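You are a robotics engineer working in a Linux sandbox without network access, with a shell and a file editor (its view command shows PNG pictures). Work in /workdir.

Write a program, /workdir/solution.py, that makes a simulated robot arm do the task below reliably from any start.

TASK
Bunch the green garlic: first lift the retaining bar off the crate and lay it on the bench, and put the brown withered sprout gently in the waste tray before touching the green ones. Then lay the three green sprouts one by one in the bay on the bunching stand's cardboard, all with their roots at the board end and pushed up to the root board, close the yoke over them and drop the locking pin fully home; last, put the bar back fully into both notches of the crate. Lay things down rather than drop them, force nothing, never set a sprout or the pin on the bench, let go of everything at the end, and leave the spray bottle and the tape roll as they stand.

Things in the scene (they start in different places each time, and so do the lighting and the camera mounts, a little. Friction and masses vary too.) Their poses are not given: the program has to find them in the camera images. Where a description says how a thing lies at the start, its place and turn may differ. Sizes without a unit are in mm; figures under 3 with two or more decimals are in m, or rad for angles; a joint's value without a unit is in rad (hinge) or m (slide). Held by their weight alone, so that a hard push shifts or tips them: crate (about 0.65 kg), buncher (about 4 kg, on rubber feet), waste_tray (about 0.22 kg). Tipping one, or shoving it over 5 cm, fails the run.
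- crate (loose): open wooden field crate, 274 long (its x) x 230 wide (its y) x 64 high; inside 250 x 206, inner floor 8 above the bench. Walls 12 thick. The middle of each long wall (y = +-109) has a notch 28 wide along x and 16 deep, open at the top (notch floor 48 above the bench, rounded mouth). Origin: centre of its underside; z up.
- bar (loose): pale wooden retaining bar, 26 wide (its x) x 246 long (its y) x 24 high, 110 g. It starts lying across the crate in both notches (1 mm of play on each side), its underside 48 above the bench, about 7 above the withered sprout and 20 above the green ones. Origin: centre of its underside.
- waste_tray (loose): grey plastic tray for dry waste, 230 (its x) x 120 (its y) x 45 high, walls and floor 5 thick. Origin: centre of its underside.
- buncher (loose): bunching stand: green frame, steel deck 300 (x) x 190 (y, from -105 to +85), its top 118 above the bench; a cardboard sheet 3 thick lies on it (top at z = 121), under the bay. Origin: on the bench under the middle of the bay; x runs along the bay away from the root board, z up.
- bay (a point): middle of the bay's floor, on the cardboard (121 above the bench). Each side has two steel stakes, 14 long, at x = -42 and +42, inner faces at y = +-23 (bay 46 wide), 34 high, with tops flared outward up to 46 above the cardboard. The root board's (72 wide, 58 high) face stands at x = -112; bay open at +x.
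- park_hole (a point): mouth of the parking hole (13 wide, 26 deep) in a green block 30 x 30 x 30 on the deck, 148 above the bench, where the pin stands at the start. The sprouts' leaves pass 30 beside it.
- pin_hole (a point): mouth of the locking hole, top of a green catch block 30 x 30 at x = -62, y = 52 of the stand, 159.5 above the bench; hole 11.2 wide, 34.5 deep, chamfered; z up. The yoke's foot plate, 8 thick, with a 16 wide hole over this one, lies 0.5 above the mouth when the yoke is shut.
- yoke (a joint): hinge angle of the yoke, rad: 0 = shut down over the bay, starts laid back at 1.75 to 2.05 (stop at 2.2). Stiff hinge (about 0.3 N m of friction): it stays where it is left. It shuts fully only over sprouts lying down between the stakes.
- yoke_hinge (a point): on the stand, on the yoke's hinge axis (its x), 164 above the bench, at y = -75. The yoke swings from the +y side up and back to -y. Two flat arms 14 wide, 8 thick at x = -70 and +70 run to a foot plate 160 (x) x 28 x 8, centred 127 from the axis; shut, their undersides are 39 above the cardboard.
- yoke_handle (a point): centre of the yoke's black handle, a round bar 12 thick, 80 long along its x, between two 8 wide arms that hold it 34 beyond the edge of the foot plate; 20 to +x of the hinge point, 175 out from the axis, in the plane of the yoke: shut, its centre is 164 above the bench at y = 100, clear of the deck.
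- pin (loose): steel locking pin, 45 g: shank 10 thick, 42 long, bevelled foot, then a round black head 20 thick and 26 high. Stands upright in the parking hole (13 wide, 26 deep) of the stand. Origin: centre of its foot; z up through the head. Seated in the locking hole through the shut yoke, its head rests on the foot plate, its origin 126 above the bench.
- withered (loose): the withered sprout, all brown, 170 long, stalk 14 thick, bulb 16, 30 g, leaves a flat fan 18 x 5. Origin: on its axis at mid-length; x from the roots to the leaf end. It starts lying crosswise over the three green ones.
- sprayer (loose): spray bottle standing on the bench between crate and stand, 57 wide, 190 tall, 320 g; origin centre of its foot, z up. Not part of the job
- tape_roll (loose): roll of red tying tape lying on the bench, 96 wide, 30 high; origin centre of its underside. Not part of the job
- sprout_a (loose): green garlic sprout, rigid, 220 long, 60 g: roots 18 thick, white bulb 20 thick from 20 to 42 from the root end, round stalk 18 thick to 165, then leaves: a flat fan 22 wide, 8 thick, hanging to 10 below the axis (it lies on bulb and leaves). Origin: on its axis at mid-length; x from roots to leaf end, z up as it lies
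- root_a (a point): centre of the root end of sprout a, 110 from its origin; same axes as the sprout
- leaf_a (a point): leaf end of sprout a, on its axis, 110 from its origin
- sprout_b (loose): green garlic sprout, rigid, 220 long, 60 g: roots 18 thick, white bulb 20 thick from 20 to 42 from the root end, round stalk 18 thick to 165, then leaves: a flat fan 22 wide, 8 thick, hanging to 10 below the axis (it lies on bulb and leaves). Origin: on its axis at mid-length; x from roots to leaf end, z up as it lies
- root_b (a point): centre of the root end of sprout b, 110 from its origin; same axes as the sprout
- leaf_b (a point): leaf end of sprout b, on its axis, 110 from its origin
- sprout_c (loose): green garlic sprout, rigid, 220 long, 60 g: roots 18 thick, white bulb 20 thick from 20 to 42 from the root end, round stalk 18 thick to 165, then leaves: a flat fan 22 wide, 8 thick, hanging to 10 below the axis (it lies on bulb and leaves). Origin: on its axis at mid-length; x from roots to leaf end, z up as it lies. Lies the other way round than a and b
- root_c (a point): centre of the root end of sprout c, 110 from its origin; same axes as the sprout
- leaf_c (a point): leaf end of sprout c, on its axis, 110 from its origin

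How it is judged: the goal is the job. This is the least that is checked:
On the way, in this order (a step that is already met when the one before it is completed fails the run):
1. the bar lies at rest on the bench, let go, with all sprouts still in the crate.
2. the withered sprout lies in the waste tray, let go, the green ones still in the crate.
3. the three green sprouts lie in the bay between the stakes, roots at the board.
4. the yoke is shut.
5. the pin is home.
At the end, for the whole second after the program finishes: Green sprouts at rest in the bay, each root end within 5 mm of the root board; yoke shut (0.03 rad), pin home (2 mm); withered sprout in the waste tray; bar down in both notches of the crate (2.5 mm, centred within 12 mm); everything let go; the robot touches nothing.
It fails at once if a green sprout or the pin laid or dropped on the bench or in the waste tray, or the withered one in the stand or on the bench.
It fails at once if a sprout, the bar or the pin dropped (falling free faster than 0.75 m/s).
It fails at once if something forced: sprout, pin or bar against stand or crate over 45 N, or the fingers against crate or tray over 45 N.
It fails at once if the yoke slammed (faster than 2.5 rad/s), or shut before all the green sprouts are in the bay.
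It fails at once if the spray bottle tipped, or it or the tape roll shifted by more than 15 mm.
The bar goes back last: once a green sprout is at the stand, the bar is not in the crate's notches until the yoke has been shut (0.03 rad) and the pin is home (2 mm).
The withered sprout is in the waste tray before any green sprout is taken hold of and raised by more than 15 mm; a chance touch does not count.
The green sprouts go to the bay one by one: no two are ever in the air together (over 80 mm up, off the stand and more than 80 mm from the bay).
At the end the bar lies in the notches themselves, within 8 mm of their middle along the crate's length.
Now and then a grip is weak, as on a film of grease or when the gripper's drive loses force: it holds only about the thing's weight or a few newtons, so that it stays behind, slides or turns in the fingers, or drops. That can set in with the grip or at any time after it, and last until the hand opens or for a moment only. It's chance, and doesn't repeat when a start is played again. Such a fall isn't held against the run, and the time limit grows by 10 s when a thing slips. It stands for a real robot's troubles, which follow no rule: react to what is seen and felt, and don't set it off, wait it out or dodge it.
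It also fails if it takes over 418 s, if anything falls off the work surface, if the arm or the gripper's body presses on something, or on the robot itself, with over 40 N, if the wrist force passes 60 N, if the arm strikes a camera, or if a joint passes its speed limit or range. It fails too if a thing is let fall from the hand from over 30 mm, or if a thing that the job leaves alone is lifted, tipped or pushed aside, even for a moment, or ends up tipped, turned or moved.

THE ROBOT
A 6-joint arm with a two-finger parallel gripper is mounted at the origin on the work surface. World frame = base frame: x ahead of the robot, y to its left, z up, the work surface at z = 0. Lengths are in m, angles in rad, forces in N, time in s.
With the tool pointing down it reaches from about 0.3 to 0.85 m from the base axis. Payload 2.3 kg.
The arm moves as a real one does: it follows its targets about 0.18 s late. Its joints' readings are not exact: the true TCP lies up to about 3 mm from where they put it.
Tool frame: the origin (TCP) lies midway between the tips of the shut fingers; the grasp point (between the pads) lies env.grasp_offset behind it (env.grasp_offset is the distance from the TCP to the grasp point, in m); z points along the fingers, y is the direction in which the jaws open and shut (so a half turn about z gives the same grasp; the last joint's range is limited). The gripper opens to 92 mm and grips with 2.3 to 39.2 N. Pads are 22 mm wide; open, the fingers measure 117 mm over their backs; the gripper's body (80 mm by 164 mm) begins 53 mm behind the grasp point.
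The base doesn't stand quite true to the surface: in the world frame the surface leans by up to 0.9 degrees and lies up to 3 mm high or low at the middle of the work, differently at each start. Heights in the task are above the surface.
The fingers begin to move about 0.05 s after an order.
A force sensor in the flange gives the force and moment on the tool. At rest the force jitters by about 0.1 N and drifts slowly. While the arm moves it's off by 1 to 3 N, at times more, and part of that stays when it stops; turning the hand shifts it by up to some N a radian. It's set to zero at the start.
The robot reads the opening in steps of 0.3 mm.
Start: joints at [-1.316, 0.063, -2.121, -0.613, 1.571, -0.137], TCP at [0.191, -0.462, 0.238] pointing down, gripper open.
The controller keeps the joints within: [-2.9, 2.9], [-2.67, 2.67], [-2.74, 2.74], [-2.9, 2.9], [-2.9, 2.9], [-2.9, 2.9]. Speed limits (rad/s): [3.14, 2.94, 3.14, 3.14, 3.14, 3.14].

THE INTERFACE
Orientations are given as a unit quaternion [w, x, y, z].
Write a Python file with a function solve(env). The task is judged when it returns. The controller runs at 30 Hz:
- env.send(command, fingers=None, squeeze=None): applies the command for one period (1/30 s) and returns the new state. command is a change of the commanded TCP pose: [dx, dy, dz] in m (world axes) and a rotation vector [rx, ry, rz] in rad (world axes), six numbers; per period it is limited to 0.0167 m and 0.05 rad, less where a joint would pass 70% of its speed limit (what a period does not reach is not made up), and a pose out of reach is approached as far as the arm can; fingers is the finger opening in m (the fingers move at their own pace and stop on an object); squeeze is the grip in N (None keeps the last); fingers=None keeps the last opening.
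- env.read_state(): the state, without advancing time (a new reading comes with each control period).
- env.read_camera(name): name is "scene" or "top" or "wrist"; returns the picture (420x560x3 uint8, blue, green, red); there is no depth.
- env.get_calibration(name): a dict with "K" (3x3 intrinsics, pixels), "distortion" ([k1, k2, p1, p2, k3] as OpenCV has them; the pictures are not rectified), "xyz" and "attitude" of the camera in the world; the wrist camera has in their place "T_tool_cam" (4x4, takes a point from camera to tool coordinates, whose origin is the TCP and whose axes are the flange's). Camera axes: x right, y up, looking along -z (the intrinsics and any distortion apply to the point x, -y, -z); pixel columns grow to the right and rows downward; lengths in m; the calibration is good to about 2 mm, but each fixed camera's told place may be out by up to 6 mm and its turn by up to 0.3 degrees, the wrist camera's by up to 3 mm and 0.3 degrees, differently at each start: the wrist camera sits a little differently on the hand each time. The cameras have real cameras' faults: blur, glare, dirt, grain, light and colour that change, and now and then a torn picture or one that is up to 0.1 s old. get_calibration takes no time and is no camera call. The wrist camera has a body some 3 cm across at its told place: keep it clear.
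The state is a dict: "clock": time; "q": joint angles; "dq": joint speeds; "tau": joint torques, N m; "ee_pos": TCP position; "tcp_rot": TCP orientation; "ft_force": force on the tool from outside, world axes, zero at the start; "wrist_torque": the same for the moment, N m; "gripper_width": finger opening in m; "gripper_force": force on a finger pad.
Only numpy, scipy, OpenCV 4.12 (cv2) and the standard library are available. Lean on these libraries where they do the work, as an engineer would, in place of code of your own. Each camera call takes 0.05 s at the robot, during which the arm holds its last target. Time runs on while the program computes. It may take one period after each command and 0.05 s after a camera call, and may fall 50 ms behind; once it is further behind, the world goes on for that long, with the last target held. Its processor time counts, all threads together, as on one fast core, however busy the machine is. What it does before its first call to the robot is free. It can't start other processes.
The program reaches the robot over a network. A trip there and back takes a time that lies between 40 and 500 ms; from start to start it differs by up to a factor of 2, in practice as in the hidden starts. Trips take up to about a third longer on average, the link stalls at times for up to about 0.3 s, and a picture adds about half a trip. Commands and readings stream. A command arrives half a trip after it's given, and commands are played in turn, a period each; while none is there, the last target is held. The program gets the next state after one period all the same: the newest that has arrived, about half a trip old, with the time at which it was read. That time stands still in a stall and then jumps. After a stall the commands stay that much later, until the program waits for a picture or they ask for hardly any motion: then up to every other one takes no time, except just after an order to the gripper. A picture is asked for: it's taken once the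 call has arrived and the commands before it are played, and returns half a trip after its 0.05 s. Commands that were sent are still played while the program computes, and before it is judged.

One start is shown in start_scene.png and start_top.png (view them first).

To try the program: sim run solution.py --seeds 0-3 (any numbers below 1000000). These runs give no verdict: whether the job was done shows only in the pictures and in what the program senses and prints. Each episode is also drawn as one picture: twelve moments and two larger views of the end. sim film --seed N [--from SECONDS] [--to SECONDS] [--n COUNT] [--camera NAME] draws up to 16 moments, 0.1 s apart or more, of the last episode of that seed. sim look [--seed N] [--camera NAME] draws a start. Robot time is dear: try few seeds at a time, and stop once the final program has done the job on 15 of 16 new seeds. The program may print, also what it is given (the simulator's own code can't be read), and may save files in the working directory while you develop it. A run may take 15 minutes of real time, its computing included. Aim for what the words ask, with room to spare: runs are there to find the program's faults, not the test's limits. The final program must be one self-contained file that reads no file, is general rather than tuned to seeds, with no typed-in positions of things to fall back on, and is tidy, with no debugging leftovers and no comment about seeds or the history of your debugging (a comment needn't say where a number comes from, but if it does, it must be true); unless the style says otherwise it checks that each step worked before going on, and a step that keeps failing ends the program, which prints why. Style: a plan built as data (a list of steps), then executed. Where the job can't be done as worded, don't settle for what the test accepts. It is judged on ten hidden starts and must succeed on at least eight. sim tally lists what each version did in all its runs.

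View /workdir/start_scene.png

View /workdir/start_top.png

```bash
cd /workdir; ls -la; sim --help; sim run --help; sim film --help; sim look --help; nproc; python3 -V
```

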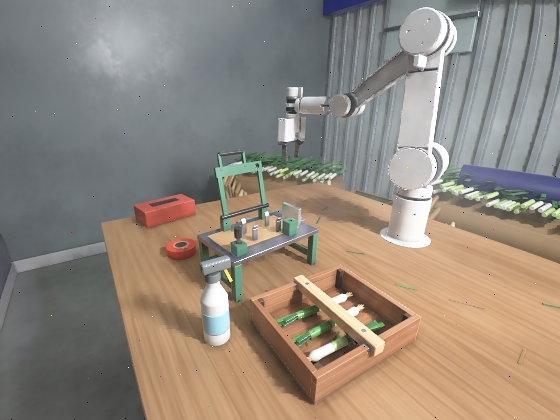

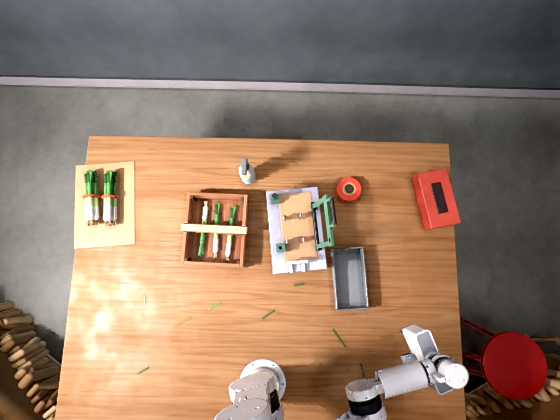

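```text
total 560
drwxr-xr-x  3 agent agent   4096 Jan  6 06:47 .
drwxr-xr-x 23 root  root    4096 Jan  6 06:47 ..
drwxr-xr-x  2 agent agent   4096 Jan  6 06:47 pics
-rw-r--r--  1 agent agent 293000 Jan  1  1970 start_scene.png
-rw-r--r--  1 agent agent 262632 Jan  1  1970 start_top.png
usage: sim [-h] {run,look,film,tally} ...

positional arguments:
  {run,look,film,tally}

options:
  -h, --help            show this help message and exit
usage: sim run [-h] [--seeds SEEDS] [--film] program

positional arguments:
  program

options:
  -h, --help     show this help message and exit
  --seeds SEEDS
  --film
usage: sim film [-h] [--seed SEED] [--from START] [--to STOP] [--n N]
                [--camera CAMERA]

options:
  -h, --help       show this help message and exit
  --seed SEED
  --from START
  --to STOP
  --n N
  --camera CAMERA
usage: sim look [-h] [--seed SEED] [--camera CAMERA]

options:
  -h, --help       show this help message and exit
  --seed SEED
  --camera CAMERA
4
Python 3.13.15
```

```bash
cd /workdir; mkdir -p d; cat > probe.py <<'E'
import numpy as np, cv2, pickle, time, os
def solve(env):
    print([a for a in dir(env) if not a.startswith('_')], env.grasp_offset)
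    s=env.read_state(); print(s)
    out={'s':s}
    for n in ('scene','top','wrist'):
        c=env.get_calibration(n); print(n,c)
        out[n]=(c,[env.read_camera(n) for _ in range(3)])
        print(env.read_state()['clock'])
    k=len([f for f in os.listdir('d') if f.startswith('p')])
    pickle.dump(out,open('d/p%d_%d.pkl'%(k,os.getpid()),'wb'))
E
sim run probe.py --seeds 0-0; ls d pics; sim look --seed 1; sim look --seed 2 --camera top; sim tally
```

```text
seed 0: ran (3.99 s)
  peaks (forces smoothed over 0.04 s; joint_speed as a share of its limit): {'wrist_N': 0.01, 'joint_speed': 0.0}
  printed:
    ['Unreachable', 'get_calibration', 'grasp_offset', 'read_camera', 'read_state', 'send'] 0.0115
    {'clock': 0.0, 'q': array([-1.31599912,  0.06341874, -2.1215365 , -0.61256204,  1.57080197,
           -0.13700535]), 'dq': array([ 0.00106824, -0.00071703, -0.00260002, -0.00160163, -0.00186044,
           -0.00018642]), 'tau': array([-4.49660626e-02, -1.79546344e+01,  1.37444840e+01, -3.73648378e+00,
           -1.09491257e-02,  1.38912055e-02]), 'ee_pos': array([ 0.19081252, -0.46161942,  0.23791435]), 'tcp_rot': array([-5.32475926e-04,  8.31220220e-01, -5.55942721e-01, -5.94958984e-04]), 'ft_force': array([0., 0., 0.]), 'wrist_torque': array([-7.10388288e-05, -9.99539016e-04,  6.04631546e-04]), 'gripper_force': 0.0, 'gripper_width': 0.09173999999999999}
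    scene {'K': array([[284.7075 ,   0.     , 263.12875],
           [  0.     , 283.535  , 215.7475 ],
           [  0.     ,   0.     ,   1.     ]]), 'distortion': array([ 0.023, -0.038,  0.   ,  0.   ,  0.   ]), 'xyz': array([0.95083463, 0.50806682, 0.48058317]), 'attitude': array([0.2264565 , 0.15629097, 0.52718216, 0.80397111])}
    0.8167
    top {'K': array([[341.29375,   0.     , 281.18875],
           [  0.     , 340.9525 , 210.34875],
           [  0.     ,   0.     ,   1.     ]]), 'distortion': array([-5.334e-02,  6.130e-02,  9.000e-05,  2.300e-04, -2.032e-02]), 'xyz': array([ 0.4124569 , -0.05487792,  1.34549469]), 'attitude': array([ 0.70818535,  0.06275653, -0.05661878, -0.70094895])}
    1.7
    wrist {'K': array([[379.89      ,   0.        , 279.5       ],
           [  0.        , 380.99833333, 209.5       ],
           [  0.        ,   0.        ,   1.        ]]), 'distortion': array([-0.08095,  0.06   ,  0.     ,  0.     ,  0.     ]), 'T_tool_cam': array([[ 7.03802521e-04,  9.68145693e-01,  2.50386546e-01,
             6.69335185e-02],
           [ 9.99999589e-01, -5.38126592e-04, -7.30140228e-04,
             5.58072944e-04],
           [-5.72142458e-04,  2.50386957e-01, -9.68145673e-01,
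            -1.50923430e-01],
           [ 0.00000000e+00,  0.00000000e+00,  0.00000000e+00,
             1.00000000e+00]])}
    2.6167
1 run
d:
p0_862.pkl

pics:
picture: /workdir/pics/look_1.png
picture: /workdir/pics/look_2.png
version 1, probe.py: 1 runs, on seeds 0; peak wrist force 0 N, highest fall 0 mm, largest shift of a thing to be left alone 0 mm
The program as it stands hasn't run.
```

```bash
cd /workdir; for s in 1 2 3 4 5 6 7 8 9; do sim look --seed $s --camera top >/dev/null; cp pics/look_$s.png d/top_$s.png; sim look --seed $s --camera scene >/dev/null; cp pics/look_$s.png d/scene_$s.png; done; python3 -c "
import cv2,numpy as np
for n in ('top','scene'):
  I=[cv2.imread(f'd/{n}_{s}.png') for s in range(1,10)]
  print(I[0].shape)
  cv2.imwrite(f'd/m_{n}.png',np.vstack([np.hstack(I[i*3:i*3+3]) for i in range(3)]))
I=cv2.imread('start_scene.png'); cv2.imwrite('d/big.png',cv2.resize(I[130:410,130:450],None,fx=4,fy=4,interpolation=cv2.INTER_CUBIC))
I=cv2.imread('start_top.png'); cv2.imwrite('d/big2.png',cv2.resize(I[140:330,160:400],None,fx=5,fy=5,interpolation=cv2.INTER_CUBIC))
"
```

View /workdir/d/m_top.png

View /workdir/d/m_scene.png

View /workdir/d/big.png

View /workdir/d/big2.png

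```text
(420, 560, 3)
(420, 560, 3)
```

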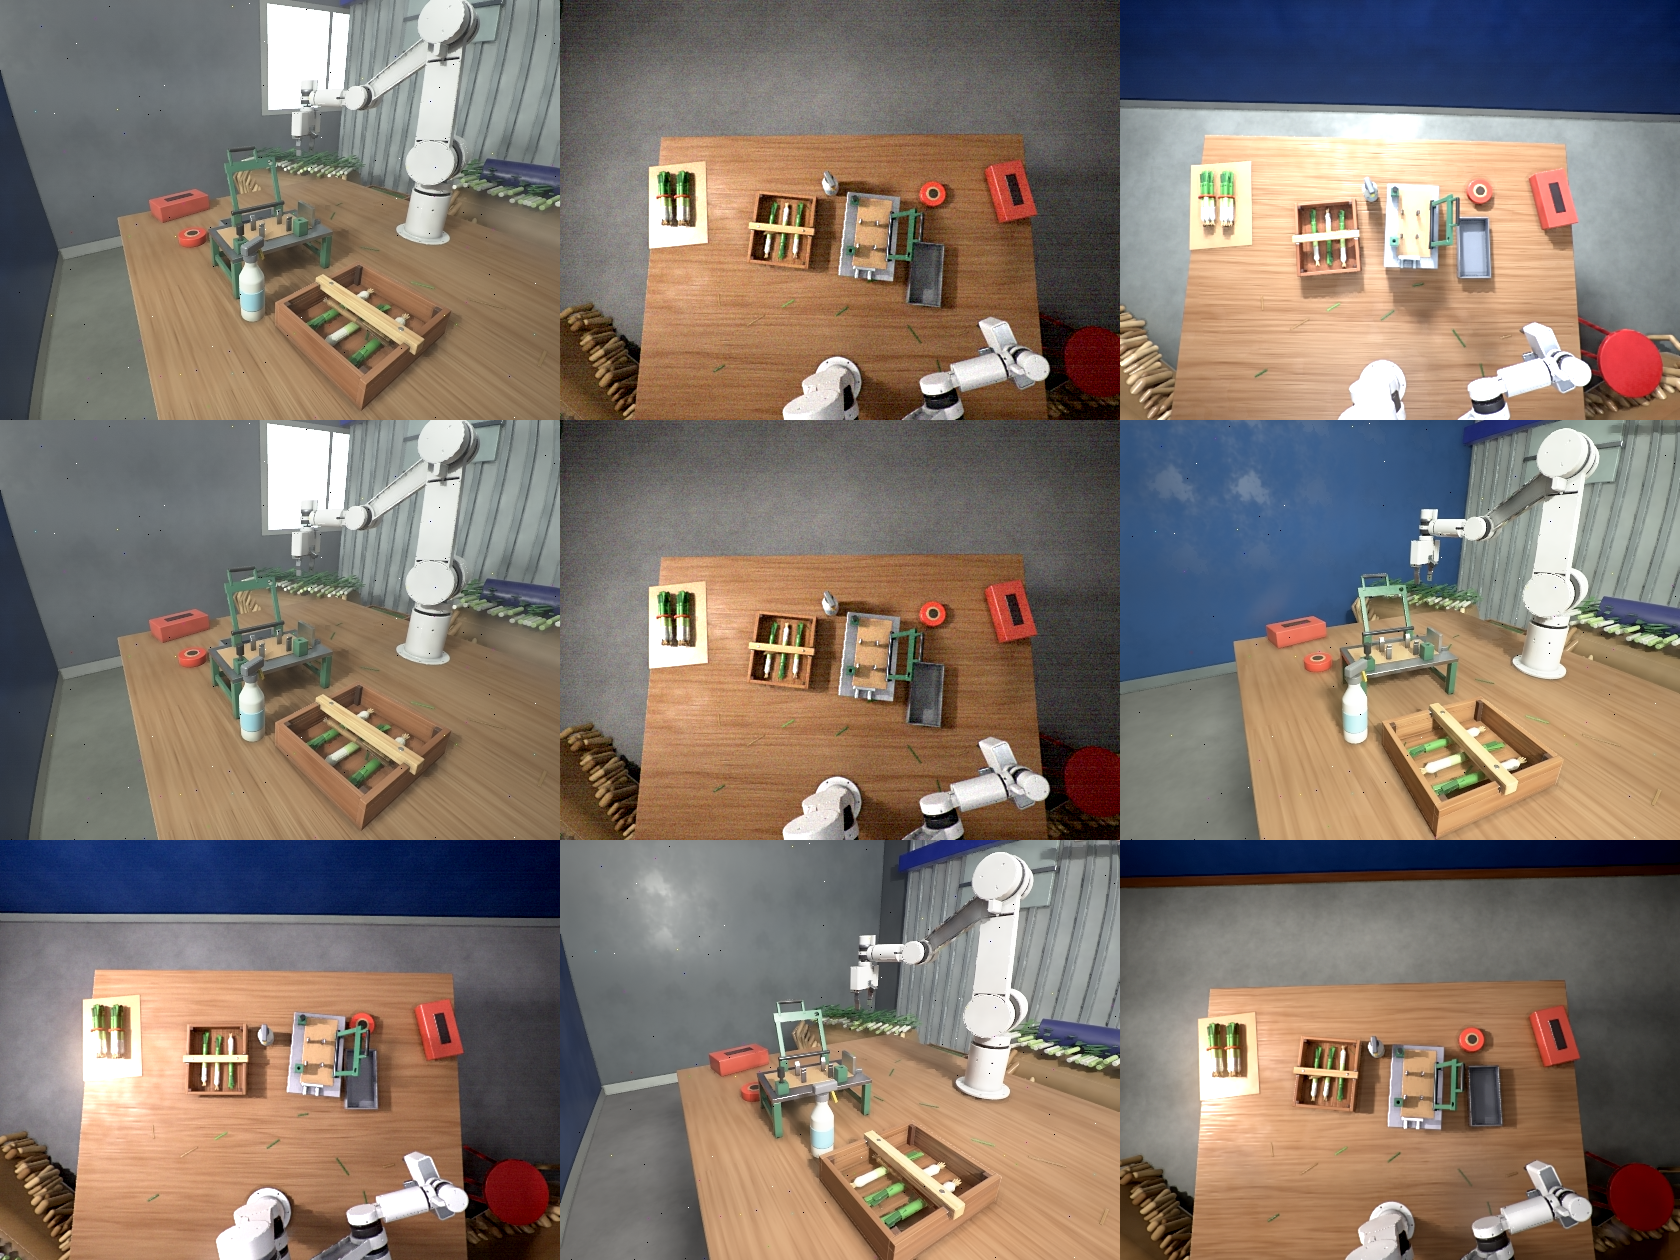

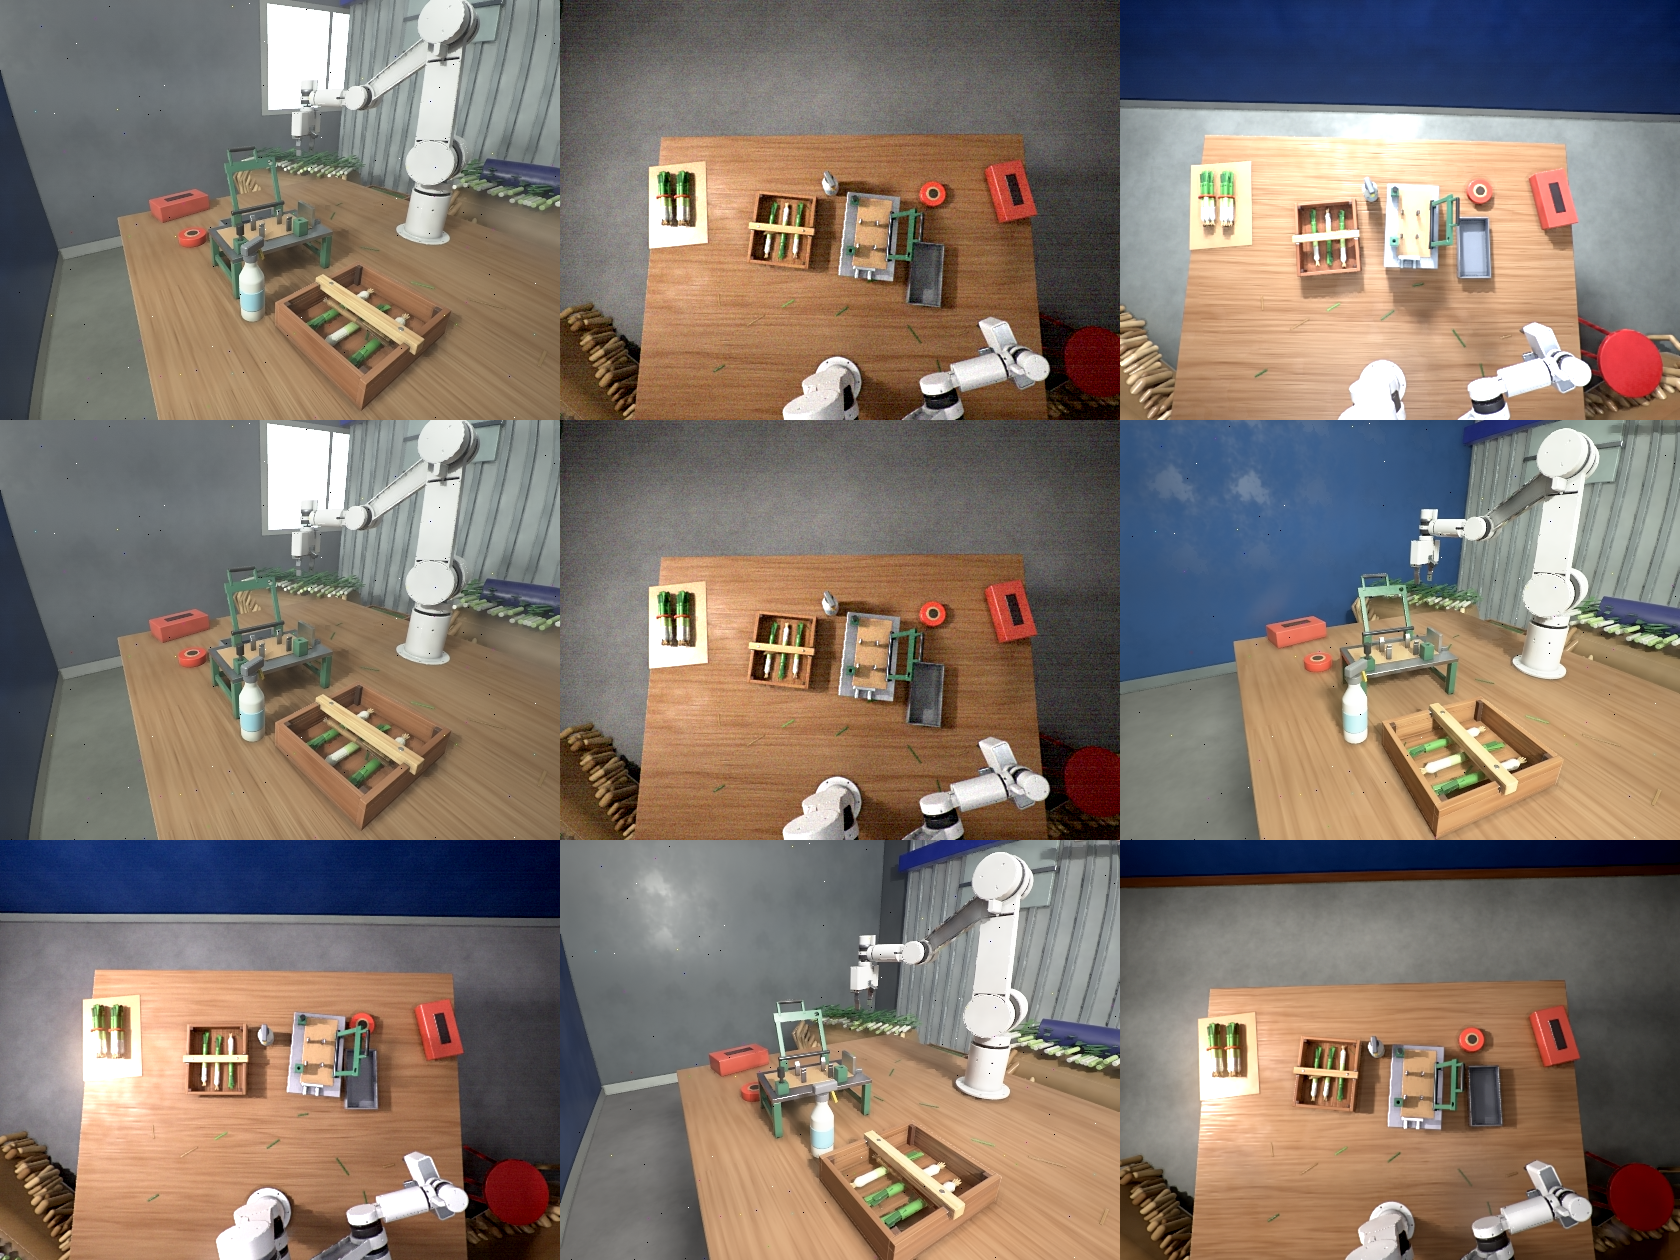

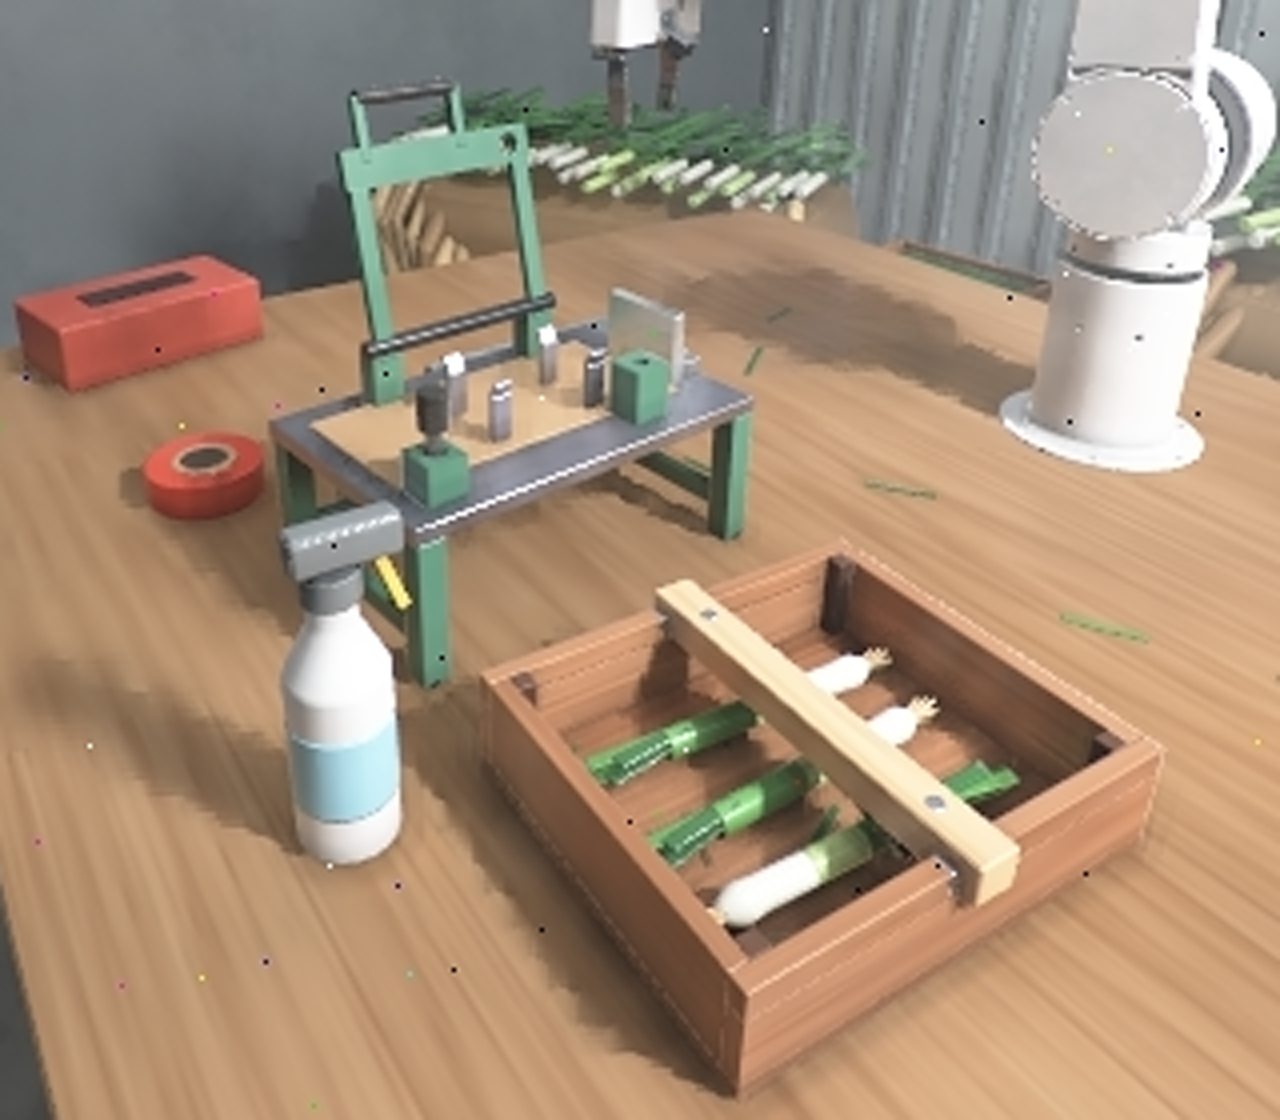

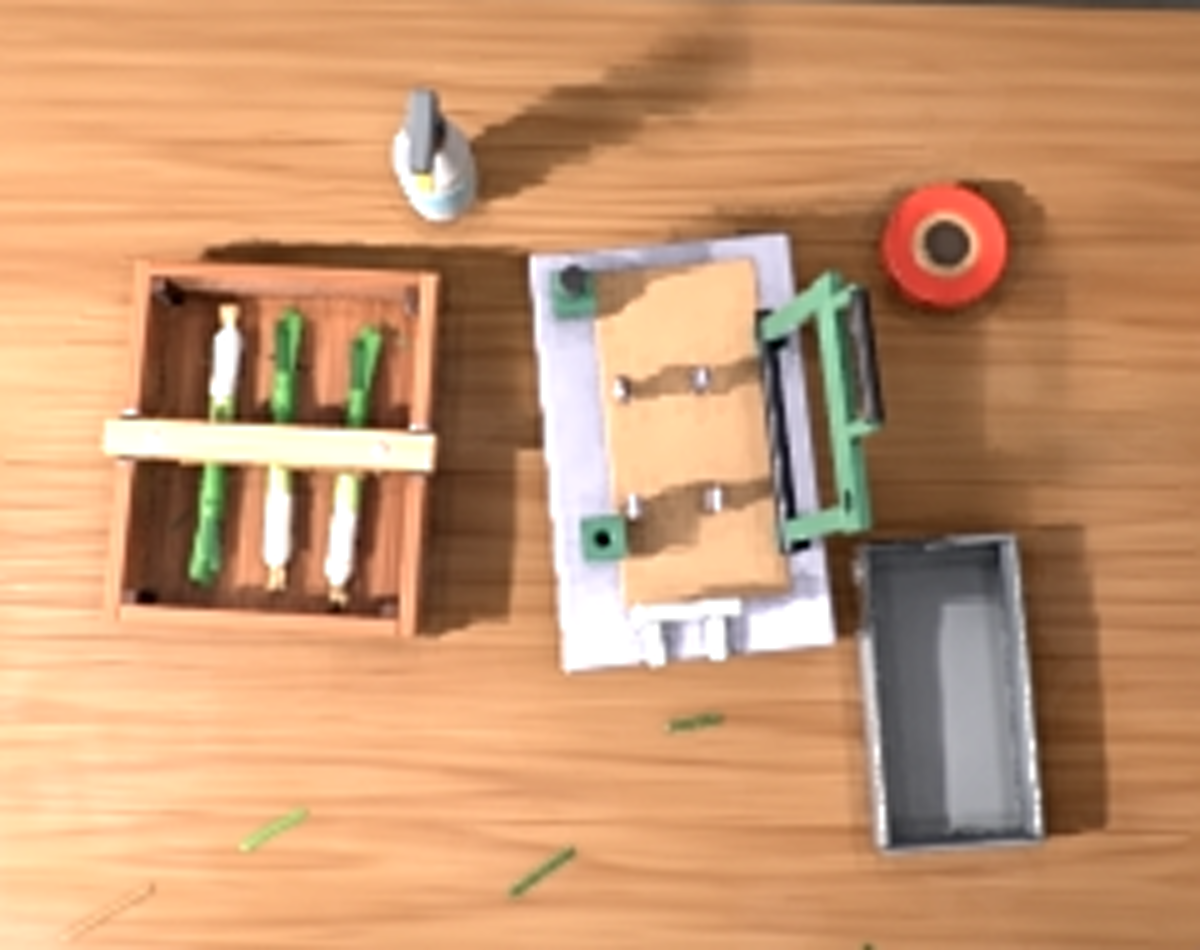

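```bash
cd /workdir; ls pics; python3 -c "
import cv2,numpy as np
I=[cv2.resize(cv2.imread(f'pics/look_{s}.png')[130:350,150:420],None,fx=2,fy=2,interpolation=cv2.INTER_CUBIC) for s in range(3,21,2)]
cv2.imwrite(f'd/m_top.png',np.vstack([np.hstack(I[i*3:i*3+3]) for i in range(3)]))
import pickle,glob
o=pickle.load(open(glob.glob('d/p0*')[0],'rb'))
cv2.imwrite('d/w.png',np.hstack(o['wrist'][1]))
"
```

View /workdir/d/m_top.png

View /workdir/d/w.png

```text
look_1.png
look_10.png
look_11.png
look_12.png
look_13.png
look_14.png
look_15.png
look_16.png
look_17.png
look_18.png
look_19.png
look_2.png
look_20.png
look_3.png
look_4.png
look_5.png
look_6.png
look_7.png
look_8.png
look_9.png
```

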